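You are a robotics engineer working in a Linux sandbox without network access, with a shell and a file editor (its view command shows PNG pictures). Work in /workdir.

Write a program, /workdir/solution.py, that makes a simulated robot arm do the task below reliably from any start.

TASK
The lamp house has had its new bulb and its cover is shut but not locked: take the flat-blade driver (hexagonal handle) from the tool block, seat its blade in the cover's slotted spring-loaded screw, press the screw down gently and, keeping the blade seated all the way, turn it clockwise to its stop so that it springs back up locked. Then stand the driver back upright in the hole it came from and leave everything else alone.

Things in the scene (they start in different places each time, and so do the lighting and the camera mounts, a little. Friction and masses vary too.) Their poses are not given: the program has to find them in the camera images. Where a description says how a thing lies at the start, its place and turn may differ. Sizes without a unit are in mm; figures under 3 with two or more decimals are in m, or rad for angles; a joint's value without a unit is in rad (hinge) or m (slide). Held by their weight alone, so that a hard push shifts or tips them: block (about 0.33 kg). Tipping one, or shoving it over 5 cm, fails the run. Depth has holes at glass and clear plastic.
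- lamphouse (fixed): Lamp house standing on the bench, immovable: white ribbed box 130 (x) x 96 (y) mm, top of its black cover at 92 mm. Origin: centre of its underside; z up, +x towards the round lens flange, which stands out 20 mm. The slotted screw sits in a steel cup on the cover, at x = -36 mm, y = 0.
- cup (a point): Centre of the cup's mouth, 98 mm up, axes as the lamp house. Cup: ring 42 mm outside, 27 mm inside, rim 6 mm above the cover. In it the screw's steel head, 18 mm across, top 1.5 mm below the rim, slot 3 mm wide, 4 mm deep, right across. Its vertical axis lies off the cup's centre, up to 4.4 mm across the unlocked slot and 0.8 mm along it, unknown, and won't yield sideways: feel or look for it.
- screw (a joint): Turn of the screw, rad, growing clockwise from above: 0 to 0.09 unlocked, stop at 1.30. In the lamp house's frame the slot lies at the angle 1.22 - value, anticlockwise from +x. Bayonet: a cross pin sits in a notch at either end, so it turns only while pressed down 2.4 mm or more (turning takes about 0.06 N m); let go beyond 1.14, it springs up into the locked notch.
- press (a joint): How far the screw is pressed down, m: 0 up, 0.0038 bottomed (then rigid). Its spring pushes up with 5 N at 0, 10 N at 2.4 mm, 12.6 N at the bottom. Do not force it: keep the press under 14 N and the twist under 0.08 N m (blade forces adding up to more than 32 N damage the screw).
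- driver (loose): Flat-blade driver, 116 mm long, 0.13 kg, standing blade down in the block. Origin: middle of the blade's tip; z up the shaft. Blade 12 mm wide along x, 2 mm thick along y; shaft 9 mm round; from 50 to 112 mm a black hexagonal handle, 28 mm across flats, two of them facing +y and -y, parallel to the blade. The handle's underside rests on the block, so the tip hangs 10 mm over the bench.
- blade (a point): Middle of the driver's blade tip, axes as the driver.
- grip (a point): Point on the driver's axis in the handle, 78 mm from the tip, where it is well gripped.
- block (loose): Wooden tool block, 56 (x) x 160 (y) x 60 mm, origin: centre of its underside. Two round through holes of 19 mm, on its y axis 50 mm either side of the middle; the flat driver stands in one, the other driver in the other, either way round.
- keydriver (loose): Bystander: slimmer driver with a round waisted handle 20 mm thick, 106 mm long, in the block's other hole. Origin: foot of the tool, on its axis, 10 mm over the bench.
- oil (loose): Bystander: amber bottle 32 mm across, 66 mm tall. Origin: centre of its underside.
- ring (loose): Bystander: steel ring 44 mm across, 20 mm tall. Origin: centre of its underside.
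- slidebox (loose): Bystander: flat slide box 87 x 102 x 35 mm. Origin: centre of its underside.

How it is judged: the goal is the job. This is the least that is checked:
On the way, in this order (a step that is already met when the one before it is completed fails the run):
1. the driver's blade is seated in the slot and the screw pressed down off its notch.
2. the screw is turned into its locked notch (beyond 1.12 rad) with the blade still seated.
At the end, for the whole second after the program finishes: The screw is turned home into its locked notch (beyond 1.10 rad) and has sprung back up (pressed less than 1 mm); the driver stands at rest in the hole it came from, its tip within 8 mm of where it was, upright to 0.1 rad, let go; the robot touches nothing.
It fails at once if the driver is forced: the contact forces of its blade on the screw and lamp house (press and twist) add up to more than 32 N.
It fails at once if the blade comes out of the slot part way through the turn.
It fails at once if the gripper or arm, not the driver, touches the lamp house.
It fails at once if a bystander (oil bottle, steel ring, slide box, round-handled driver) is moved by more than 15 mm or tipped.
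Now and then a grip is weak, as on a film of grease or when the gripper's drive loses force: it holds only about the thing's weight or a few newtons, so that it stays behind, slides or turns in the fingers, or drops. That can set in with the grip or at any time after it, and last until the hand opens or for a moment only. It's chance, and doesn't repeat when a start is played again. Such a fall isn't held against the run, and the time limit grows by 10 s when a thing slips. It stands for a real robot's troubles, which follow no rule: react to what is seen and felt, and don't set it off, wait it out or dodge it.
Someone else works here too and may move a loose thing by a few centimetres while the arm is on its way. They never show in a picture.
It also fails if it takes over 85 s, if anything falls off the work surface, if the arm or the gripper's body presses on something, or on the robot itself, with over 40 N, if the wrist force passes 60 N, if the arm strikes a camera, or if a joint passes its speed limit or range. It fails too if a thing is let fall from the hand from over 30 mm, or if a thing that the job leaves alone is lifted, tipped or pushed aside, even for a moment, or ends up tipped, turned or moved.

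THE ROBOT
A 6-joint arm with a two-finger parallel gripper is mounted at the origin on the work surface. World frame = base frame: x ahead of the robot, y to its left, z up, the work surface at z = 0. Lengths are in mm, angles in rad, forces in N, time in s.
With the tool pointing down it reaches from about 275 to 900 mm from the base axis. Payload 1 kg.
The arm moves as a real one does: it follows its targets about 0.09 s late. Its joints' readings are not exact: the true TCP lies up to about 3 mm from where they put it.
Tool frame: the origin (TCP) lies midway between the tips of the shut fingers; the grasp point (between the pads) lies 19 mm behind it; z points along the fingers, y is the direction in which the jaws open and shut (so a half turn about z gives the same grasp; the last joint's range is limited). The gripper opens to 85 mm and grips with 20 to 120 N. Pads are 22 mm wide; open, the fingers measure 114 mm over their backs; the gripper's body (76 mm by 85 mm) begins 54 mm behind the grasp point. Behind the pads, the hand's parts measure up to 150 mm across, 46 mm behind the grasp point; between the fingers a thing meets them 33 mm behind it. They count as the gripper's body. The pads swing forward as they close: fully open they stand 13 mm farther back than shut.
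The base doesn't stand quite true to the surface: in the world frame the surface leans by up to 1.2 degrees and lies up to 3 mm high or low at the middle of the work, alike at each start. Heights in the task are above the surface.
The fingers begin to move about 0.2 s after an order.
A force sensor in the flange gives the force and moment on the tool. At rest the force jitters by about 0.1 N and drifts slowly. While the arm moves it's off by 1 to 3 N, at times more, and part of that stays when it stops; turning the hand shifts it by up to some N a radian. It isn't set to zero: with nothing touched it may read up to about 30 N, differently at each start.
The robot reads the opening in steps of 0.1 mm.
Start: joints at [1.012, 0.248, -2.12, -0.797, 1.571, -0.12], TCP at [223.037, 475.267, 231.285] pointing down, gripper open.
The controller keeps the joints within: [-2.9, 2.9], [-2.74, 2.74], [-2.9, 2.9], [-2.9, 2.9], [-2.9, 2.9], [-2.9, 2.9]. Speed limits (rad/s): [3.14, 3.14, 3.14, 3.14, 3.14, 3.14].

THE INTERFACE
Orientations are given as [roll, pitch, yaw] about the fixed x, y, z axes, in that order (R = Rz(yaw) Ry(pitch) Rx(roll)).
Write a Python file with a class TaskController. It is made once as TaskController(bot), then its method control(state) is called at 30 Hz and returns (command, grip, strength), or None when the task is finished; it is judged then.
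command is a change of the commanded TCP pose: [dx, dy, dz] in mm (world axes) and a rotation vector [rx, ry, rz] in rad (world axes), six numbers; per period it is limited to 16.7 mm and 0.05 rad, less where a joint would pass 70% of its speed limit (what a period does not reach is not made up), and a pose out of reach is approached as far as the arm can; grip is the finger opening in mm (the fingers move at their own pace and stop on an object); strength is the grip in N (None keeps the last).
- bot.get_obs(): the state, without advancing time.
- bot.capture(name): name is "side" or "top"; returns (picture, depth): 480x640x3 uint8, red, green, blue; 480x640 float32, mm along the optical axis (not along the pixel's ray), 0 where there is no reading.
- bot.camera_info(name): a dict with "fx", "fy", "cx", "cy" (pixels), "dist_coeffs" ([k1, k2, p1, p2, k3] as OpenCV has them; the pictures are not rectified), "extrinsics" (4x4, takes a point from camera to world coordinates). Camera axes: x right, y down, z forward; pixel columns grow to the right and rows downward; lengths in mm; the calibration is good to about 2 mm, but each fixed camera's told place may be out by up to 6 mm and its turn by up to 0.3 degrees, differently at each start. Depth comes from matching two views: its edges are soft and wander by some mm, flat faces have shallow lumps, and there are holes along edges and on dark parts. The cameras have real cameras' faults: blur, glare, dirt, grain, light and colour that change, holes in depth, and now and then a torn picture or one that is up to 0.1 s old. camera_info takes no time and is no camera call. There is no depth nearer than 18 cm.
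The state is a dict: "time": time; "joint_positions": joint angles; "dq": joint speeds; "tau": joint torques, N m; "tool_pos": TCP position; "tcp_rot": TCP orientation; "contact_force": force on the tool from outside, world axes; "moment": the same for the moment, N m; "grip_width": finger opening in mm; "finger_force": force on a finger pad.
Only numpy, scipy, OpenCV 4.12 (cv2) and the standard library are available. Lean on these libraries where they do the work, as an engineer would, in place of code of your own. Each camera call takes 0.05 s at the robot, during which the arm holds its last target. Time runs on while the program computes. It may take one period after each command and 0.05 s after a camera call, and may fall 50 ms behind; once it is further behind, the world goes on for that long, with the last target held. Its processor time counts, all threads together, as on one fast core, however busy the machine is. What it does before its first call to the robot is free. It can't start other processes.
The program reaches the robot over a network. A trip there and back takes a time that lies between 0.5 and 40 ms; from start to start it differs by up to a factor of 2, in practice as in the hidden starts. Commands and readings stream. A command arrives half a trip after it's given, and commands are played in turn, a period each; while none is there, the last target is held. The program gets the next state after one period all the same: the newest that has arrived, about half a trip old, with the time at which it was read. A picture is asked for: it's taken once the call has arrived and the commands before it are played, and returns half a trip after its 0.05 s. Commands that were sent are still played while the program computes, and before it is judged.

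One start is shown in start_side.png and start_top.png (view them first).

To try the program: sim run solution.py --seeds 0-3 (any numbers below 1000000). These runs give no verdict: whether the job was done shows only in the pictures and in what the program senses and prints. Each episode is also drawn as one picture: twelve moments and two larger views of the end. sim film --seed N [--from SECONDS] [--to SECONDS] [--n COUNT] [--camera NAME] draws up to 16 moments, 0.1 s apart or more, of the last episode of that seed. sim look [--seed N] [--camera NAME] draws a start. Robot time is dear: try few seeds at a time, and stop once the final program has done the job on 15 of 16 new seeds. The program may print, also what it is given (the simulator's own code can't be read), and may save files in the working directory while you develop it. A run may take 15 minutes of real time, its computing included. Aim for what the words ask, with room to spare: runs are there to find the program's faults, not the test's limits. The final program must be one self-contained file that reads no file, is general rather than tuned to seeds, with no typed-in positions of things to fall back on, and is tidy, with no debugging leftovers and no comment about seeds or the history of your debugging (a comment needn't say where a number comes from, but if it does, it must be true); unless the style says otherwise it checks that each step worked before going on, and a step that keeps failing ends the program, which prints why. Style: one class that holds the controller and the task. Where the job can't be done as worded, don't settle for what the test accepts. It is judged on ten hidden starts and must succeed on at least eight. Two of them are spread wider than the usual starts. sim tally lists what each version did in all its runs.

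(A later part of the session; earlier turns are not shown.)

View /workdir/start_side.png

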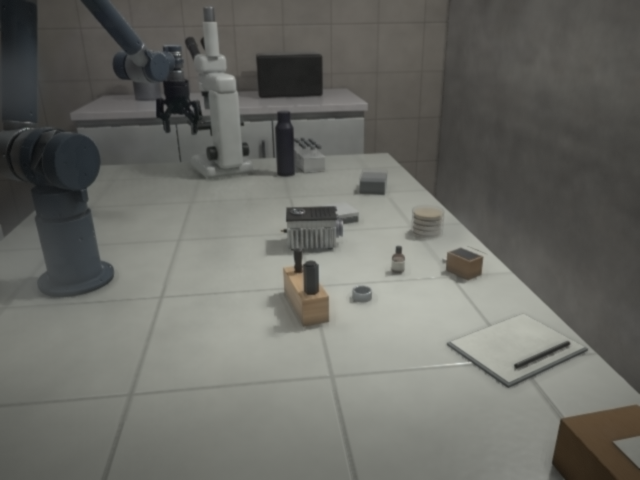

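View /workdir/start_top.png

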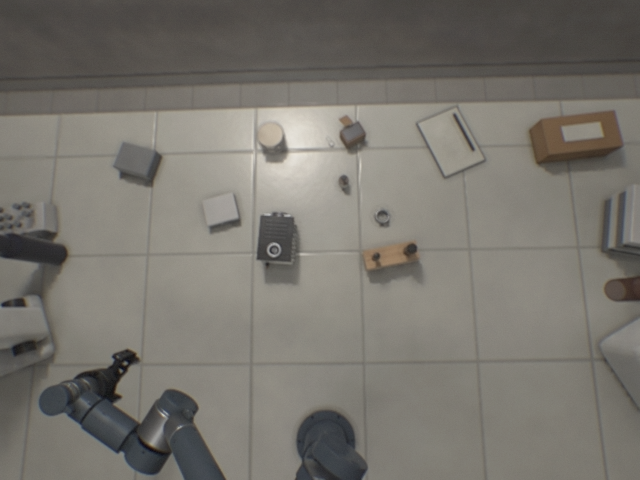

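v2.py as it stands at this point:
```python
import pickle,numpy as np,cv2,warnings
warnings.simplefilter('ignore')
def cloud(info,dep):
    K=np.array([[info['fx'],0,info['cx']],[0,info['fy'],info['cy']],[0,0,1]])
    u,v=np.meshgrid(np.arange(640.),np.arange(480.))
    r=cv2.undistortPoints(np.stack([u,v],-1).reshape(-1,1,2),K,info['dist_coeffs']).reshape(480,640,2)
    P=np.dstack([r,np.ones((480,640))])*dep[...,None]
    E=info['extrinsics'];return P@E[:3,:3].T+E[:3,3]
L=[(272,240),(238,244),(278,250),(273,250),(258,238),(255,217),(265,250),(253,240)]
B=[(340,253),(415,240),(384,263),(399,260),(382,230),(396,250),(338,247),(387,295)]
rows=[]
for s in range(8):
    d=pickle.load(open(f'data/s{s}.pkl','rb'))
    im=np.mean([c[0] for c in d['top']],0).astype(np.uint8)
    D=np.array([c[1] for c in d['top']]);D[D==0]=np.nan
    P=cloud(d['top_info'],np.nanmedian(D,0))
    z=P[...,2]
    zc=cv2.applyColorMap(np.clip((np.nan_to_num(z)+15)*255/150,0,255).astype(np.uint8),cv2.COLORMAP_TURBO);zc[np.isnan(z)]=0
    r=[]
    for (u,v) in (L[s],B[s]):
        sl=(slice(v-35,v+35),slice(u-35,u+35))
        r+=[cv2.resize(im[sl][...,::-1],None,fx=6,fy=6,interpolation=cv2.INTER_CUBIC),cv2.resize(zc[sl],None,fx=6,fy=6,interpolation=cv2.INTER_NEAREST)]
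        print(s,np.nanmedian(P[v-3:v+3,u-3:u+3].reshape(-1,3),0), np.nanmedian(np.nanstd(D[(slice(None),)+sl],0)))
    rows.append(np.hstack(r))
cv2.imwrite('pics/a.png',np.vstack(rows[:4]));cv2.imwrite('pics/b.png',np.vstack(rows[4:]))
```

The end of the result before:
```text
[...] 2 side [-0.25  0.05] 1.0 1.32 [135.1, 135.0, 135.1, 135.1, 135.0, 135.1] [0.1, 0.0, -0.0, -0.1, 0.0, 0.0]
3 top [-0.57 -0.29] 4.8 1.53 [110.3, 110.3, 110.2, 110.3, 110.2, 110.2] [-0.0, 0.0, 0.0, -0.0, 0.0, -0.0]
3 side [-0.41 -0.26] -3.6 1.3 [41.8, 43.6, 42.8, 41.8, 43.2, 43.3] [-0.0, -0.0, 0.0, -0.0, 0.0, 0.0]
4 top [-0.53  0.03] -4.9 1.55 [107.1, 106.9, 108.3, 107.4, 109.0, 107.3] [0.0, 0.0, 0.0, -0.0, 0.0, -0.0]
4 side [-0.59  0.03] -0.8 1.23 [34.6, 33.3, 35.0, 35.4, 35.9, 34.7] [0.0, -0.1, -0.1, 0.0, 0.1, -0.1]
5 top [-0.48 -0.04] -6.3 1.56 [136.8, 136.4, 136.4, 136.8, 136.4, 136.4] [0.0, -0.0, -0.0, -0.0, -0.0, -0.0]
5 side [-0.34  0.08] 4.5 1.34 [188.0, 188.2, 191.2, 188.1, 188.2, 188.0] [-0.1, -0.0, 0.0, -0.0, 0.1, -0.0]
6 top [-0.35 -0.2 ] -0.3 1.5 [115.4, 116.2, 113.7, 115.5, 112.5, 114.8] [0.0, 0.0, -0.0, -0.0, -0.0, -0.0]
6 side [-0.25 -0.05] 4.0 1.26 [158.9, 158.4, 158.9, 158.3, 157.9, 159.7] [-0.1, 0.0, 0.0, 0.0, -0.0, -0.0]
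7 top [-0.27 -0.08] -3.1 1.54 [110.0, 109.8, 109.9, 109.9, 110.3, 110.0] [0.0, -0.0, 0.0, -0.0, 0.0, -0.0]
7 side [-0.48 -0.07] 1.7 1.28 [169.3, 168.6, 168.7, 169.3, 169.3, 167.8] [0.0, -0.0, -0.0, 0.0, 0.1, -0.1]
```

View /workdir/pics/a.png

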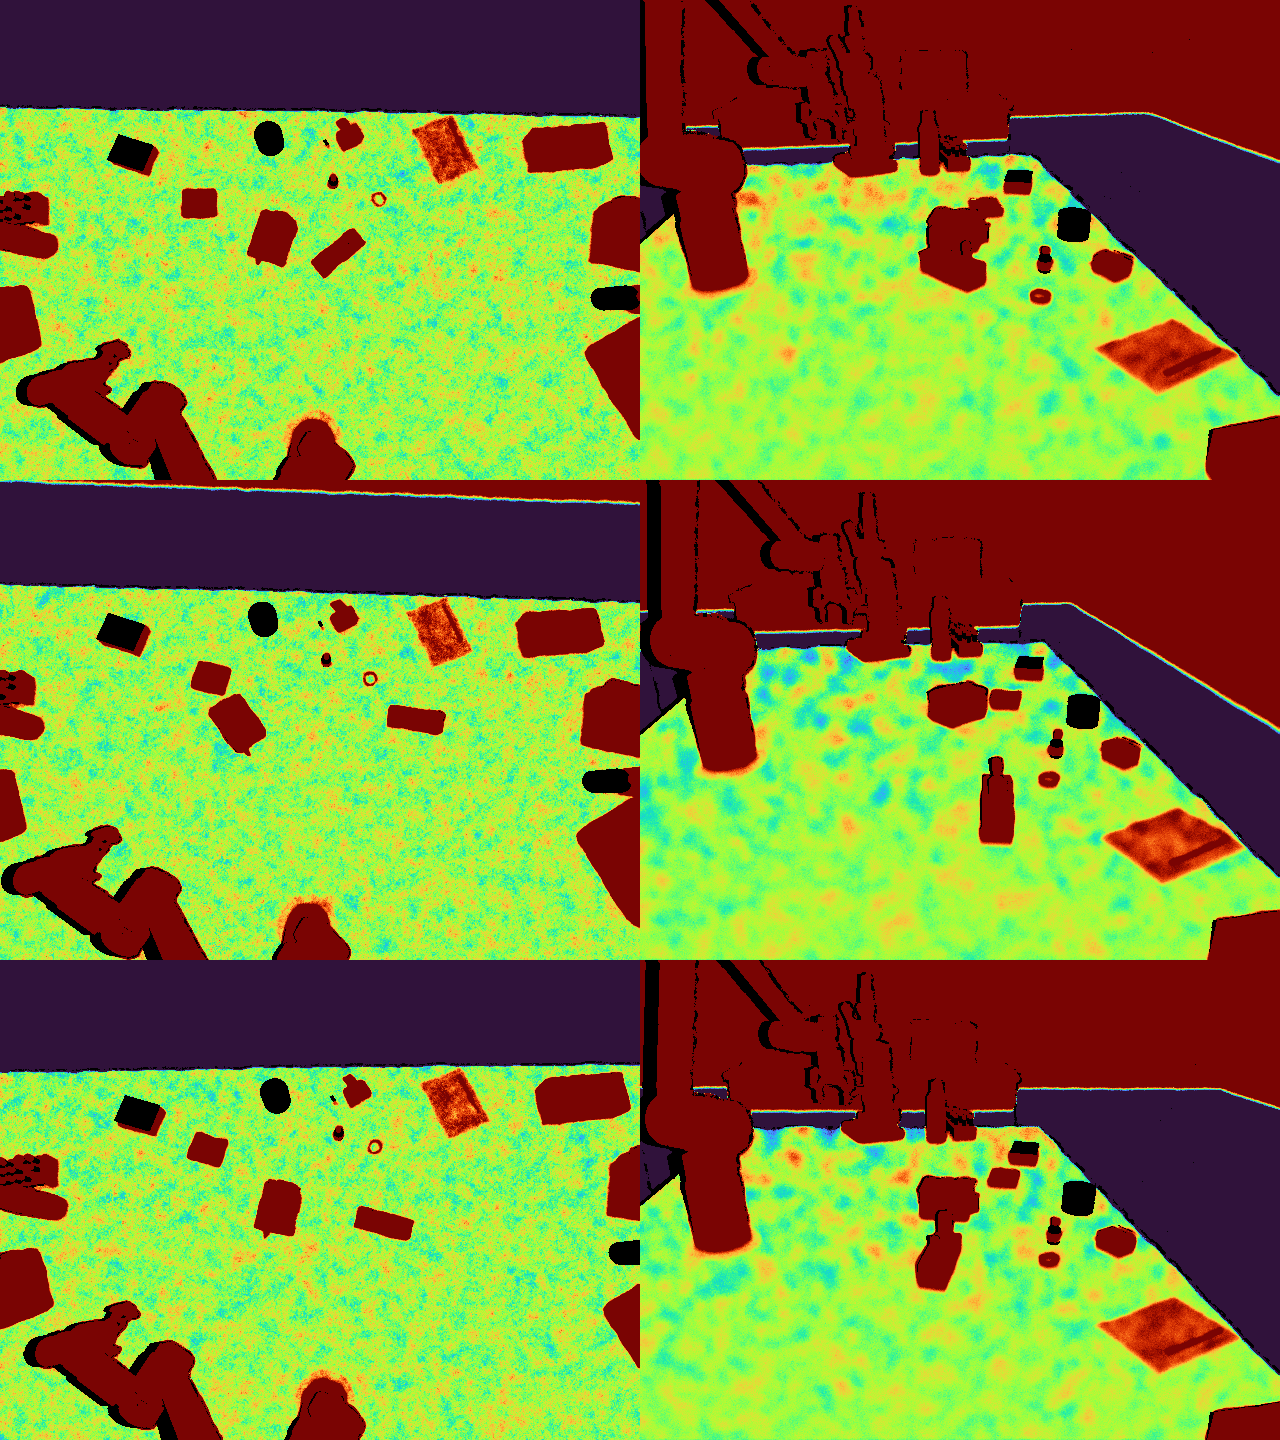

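```bash
cd /workdir; cat > base.py <<'E'
import numpy as np, cv2, pickle, os, time, warnings
from scipy import ndimage, optimize
from scipy.spatial.transform import Rotation as Rot
np.set_printoptions(precision=2,suppress=True,linewidth=150)
DT=1/30
def down(yaw): return Rot.from_euler('xyz',[np.pi,0,yaw])
def wrap(a,p=2*np.pi): return (a+p/2)%p-p/2
class Base:
    def __init__(s,bot):
        s.bot=bot; s.cams={}; s.log=[]; s.pics={}; s.tag=''
        for n in ('top','side'):
            i=bot.camera_info(n)
            K=np.array([[i['fx'],0,i['cx']],[0,i['fy'],i['cy']],[0,0,1]])
            uv=np.mgrid[:480,:640][::-1].reshape(2,-1).T.astype(np.float32)
            r=cv2.undistortPoints(uv[:,None],K,i['dist_coeffs']).reshape(480,640,2)
            E=i['extrinsics']
            s.cams[n]=dict(K=K,dist=i['dist_coeffs'],R=E[:3,:3],t=E[:3,3].copy(),rays=(np.dstack([r,np.ones((480,640))])@E[:3,:3].T).astype(np.float32))
            s.pics[n+'_info']=i
        s.st=bot.get_obs()
        s.p=s.st['tool_pos'].copy(); s.R=Rot.from_euler('xyz',s.st['tcp_rot'])
        s.grip=85.;s.strength=40.
        s.gen=s.task()
    def control(s,st):
        s.st=st
        s.log.append((s.tag,dict(st),s.p.copy(),s.R.as_rotvec(),s.grip))
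        try: c=next(s.gen)
        except StopIteration:
            name='data/e_%d_%d.pkl'%(time.time()*1000%1e9,os.getpid());pickle.dump((s.log,s.pics),open(name,'wb'));print('FILE',name)
            return None
        return c,s.grip,s.strength
    def step(s,p=None,R=None):
        p=s.p if p is None else np.array(p,float); R=s.R if R is None else R
        c=np.r_[p-s.p,(R*s.R.inv()).as_rotvec()]; s.p=p.copy();s.R=R
        yield c
    def wait(s,t):
        for _ in range(round(t/DT)): yield from s.step()
    def move(s,p=None,R=None,v=350,w=1.2,tmin=.3):
        p0=s.p.copy();R0=s.R;p=p0 if p is None else np.array(p,float);R=R0 if R is None else R
        rv=(R*R0.inv()).as_rotvec()
        n=int(np.ceil(max(tmin,1.57*np.linalg.norm(p-p0)/v,1.57*np.linalg.norm(rv)/w)/DT))
        for k in range(1,n+1):
            a=.5-.5*np.cos(np.pi*k/n)
            yield from s.step(p0+a*(p-p0),Rot.from_rotvec(a*rv)*R0)
    def snap(s,key,name,n=3):
        f=[s.bot.capture(name) for _ in range(n)]
        s.pics[key]=(name,f,dict(s.st))
        return f
    def cloud(s,name,f):
        D=np.array([x[1] for x in f]);cnt=(D>0).sum(0);d=D.sum(0)/np.maximum(cnt,1);d[cnt==0]=np.nan
        c=s.cams[name];return c['rays']*d[...,None].astype(np.float32)+c['t'].astype(np.float32)
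    def survey(s,f):
        P0=s.cloud('top',f);P=P0[::3,::3].reshape(-1,3)
        P=P[(P[:,0]>200)&(P[:,0]<850)&(abs(P[:,1])<500)&(abs(P[:,2])<30)]
        A=np.c_[P[:,:2],np.ones(len(P))];k=np.ones(len(P),bool)
        for t in (12,6,4,4):
            c=np.linalg.lstsq(A[k],P[k,2],rcond=None)[0];k=abs(A@c-P[:,2])<t
        h=P0[...,2]-(c[0]*P0[...,0]+c[1]*P0[...,1]+c[2]);h=np.nan_to_num(h)
        lab,n=ndimage.label(h>45);out={'plane':c}
        for i,sl in enumerate(ndimage.find_objects(lab)):
            m=lab[sl]==i+1
            if not 300<m.sum()<4000: continue
            hh=h[sl][m];pp=P0[sl][m];med=np.median(hh)
            k=abs(hh-med)<6
            (cx,cy),(a,b),ang=cv2.minAreaRect(pp[k,:2].astype(np.float32))
            if a<b: a,b,ang=b,a,ang+90
            if abs(med-92)<6 and abs(a-130)<20 and abs(b-96)<15: out['lamp']=(np.array([cx,cy]),wrap(np.radians(ang),np.pi))
            if abs(med-60)<6 and abs(a-160)<20 and abs(b-56)<15:
                q=pp[hh>hh.max()-7].mean(0); q=pp[(hh>112)&(np.linalg.norm(pp[:,:2]-q[:2],axis=1)<30)].mean(0)
                out['block']=(np.array([cx,cy]),wrap(np.radians(ang),np.pi));out['driver']=q
        return out
E
cat base.py - > e1.py <<'E'
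class TaskController(Base):
    def task(s):
        o=s.survey(s.snap('start','top',4));print(o)
        s.snap('start_side','side',3)
        d=o['driver']; d[2]=0
        # fingertips shown to the top camera
        s.tag='cal'; s.grip=0
        yield from s.move([d[0],d[1]+120,220],Rot.from_euler('y',-1.0)*down(0.))
        yield from s.wait(.4);print('err',s.st['tool_pos']-s.p,s.st['joint_positions'])
        s.snap('cal','top');s.snap('cal_side','side',2)
        s.grip=55;s.tag='hover'
        yaw=wrap(o['block'][1]+np.pi/2,np.pi)
        yield from s.move(d+[0,0,150],down(yaw)); yield from s.wait(.4);print('err',s.st['tool_pos']-s.p)
        s.snap('hover','top');s.snap('hover_side','side',3)
        s.tag='desc'
        yield from s.move(d+[0,0,80],v=150); yield from s.wait(.3)
        s.strength=20
        for k in range(2):
            s.tag='close%d'%k; s.grip=0
            yield from s.wait(1.2);print('w',s.st['grip_width'],s.st['finger_force'])
            s.strength=60; yield from s.wait(.6);w=s.st['grip_width'];print('w',w,s.st['finger_force'])
            if k==0:
                s.grip=45;s.strength=20;s.tag='open';yield from s.wait(.6)
                yaw+=np.pi/3+.2;yield from s.move(R=down(yaw));yield from s.wait(.2)
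        s.tag='lift';yield from s.move(d+[0,0,230],v=200)
        s.tag='show';yield from s.move([450,-560,380]);
        for k in range(3):
            yield from s.move(R=down(yaw-k*np.pi/3));yield from s.wait(.4);s.snap('show%d'%k,'side',2)
        s.tag='tolamp';c,a=o['lamp']
        yield from s.move([c[0],c[1],230],down(.3));yield from s.wait(.5)
        s.snap('lamp','top');s.snap('lamp_side','side',2)
        s.tag='dry';yield from s.move(R=down(-1.),w=.4);yield from s.wait(.5)
        s.tag='dryback';yield from s.move(R=down(.3));yield from s.wait(.5)
        s.tag='pre';yield from s.move([c[0],c[1],92+70+10],v=100);yield from s.wait(.7)
        s.tag='touch';f0=s.st['contact_force'].copy()
        for k in range(200):
            yield from s.step(s.p-[0,0,4*DT])
            if s.st['contact_force'][2]-f0[2]>7:break
        s.tag='hold';yield from s.wait(1.)
        s.tag='slide'
        for k in range(45): yield from s.step(s.p+[0,2*DT,0])
        s.tag='hold2';yield from s.wait(.5)
        s.tag='up'
        for k in range(45): yield from s.step(s.p+[0,0,2*DT])
        yield from s.wait(.5)
E
sim run e1.py --seeds 0-2
```

```text
seed 0: ran (43.83 s, 0.17 s of it while the program computed)
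  peaks (forces smoothed over 0.04 s; joint_speed as a share of its limit): {'wrist_N': 8.28, 'joint_speed': 0.7}
  printed:
    {'plane': array([-0.01, -0.  , 13.61]), 'lamp': (array([588. , 128.6]), np.float64(-0.29625949388228356)), 'block': (array([548.49, -64.49]), np.float64(-0.8543561924511969)), 'driver': array([515.95, -26.34, 131.19], dtype=float32)}
    err [10.8   5.36  7.87] [ 0.11  1.02 -2.45 -2.9   1.48  0.06]
    err [9.97 4.79 7.66]
    w 29.145 19.174577314406633
    w 28.13 57.28390596807003
    w 30.305 20.262299571186304
    w 29.145 56.0266273014895
    FILE data/e_221679613_6297.pkl
seed 1: ran (44.08 s, 0.13 s of it while the program computed)
  peaks (forces smoothed over 0.04 s; joint_speed as a share of its limit): {'wrist_N': 10.81, 'joint_speed': 0.63}
  printed:
    {'plane': array([-0.01,  0.  ,  4.09]), 'lamp': (array([571.23, 221.9 ]), np.float64(0.647626448621033)), 'block': (array([ 598.75, -311.3 ]), np.float64(1.419939968950704)), 'driver': array([ 590.56, -357.78,  119.29], dtype=float32)}
    err [0.79 1.27 1.37] [-0.67  0.96 -2.17 -2.45  2.12 -0.4 ]
    err [0.1  1.34 0.58]
    w 27.695 24.309677458077203
    w 27.259999999999998 59.26800810266286
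    w 30.305 21.4389668405056
    w 29.435 59.03121940791607
    FILE data/e_221679473_6295.pkl
seed 2: ran (43.58 s, 0.07 s of it while the program computed)
  peaks (forces smoothed over 0.04 s; joint_speed as a share of its limit): {'wrist_N': 9.29, 'joint_speed': 0.7}
  printed:
    {'plane': array([-0.01,  0.  , 10.9 ]), 'lamp': (array([552.44, 135.54]), np.float64(-0.202146310436083)), 'block': (array([ 509.57, -173.42]), np.float64(1.2784235833655284)), 'driver': array([ 522.97, -123.03,  129.23], dtype=float32)}
    err [14.33  2.86 10.31] [-0.18  1.01 -2.47 -2.9   1.72 -0.1 ]
    err [13.74  5.52 11.26]
    w 27.84 16.934328841161914
    w 26.245 50.21833831211552
    w 28.565 20.052143725492897
    w 27.259999999999998 57.625520036090165
    FILE data/e_221679974_6293.pkl
seed 0 drawn, picture: /workdir/pics/film_11_0.png
seed 1 drawn, picture: /workdir/pics/film_11_1.png
seed 2 drawn, picture: /workdir/pics/film_11_2.png
3 run
```

```bash
cd /workdir; mv data/e_221679613_6297.pkl data/e1_0.pkl; mv data/e_221679473_6295.pkl data/e1_1.pkl; mv data/e_221679974_6293.pkl data/e1_2.pkl
cat > plot.py <<'E'
import numpy as np,cv2
COL=[(0,0,220),(0,150,0),(220,0,0),(0,0,0),(200,0,200)]
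def plot(t,rows,tags,fn,W=1700,H=190):
    im=np.full((H*len(rows)+20,W,3),255,np.uint8);X=(60+(t-t[0])/(t[-1]-t[0])*(W-70))
    for i in range(len(t)):
        if i==0 or tags[i]!=tags[i-1]:
            cv2.line(im,(int(X[i]),0),(int(X[i]),im.shape[0]),(200,200,200));cv2.putText(im,tags[i],(int(X[i]),10+10*(i%3)),0,.35,(0,0,0));cv2.putText(im,'%.1f'%t[i],(int(X[i]),im.shape[0]-4),0,.35,(0,0,0))
    for r,(name,Y) in enumerate(rows):
        Y=np.array(Y).reshape(len(t),-1);lo,hi=np.nanmin(Y),np.nanmax(Y)+1e-9
        for v in np.linspace(lo,hi,5):
            y=int(r*H+H-5-(v-lo)/(hi-lo)*(H-30));cv2.line(im,(60,y),(W,y),(230,230,230));cv2.putText(im,'%.4g'%v,(0,y),0,.35,(0,0,0))
        cv2.putText(im,name,(70,r*H+45),0,.5,(0,0,0))
        for j in range(Y.shape[1]):
            cv2.polylines(im,[np.c_[X,r*H+H-5-(Y[:,j]-lo)/(hi-lo)*(H-30)].astype(np.int32)],False,COL[j],1,cv2.LINE_AA)
    cv2.imwrite(fn,im)
E
cat > v3.py <<'E'
import pickle,numpy as np,cv2,sys
from plot import plot
log,pics=pickle.load(open('data/e1_1.pkl','rb'))
g=lambda k:np.array([l[1][k] for l in log]);tags=[l[0] for l in log];t=g('time');F=g('contact_force');M=g('moment');P=g('tool_pos');C=np.array([l[2] for l in log])
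plot(t,[('F',F-F[0]),('M',M-M[0]),('Mz',M[:,2]),('w',np.c_[g('grip_width'),g('finger_force')]),('err',np.clip(P-C,-4,4))],tags,'pics/a.png')
i=tags.index('pre')+25;s=slice(i,None)
plot(t[s],[('F',F[s]-F[i]),('M',M[s]-M[i]),('Mz',M[s,2]),('P',P[s]-P[-1]),('err',P[s]-C[s]),('tau',(g('tau')[s]-g('tau')[i])[:,:5])],tags[s],'pics/b.png')
rows=[]
for k in range(3):
    log,pics=pickle.load(open(f'data/e1_{k}.pkl','rb'))
    rows.append(np.hstack([pics[n][1][0][0] for n in ('cal','hover','lamp')]))
cv2.imwrite('pics/c.png',np.vstack(rows)[...,::-1])
rows=[]
for k in range(3):
    log,pics=pickle.load(open(f'data/e1_{k}.pkl','rb'))
    rows.append(np.hstack([pics[n][1][0][0] for n in ('hover_side','show0','lamp_side')]))
cv2.imwrite('pics/d.png',np.vstack(rows)[...,::-1])
E
python3 v3.py
```

View /workdir/pics/a.png

View /workdir/pics/b.png

View /workdir/pics/c.png

View /workdir/pics/d.png

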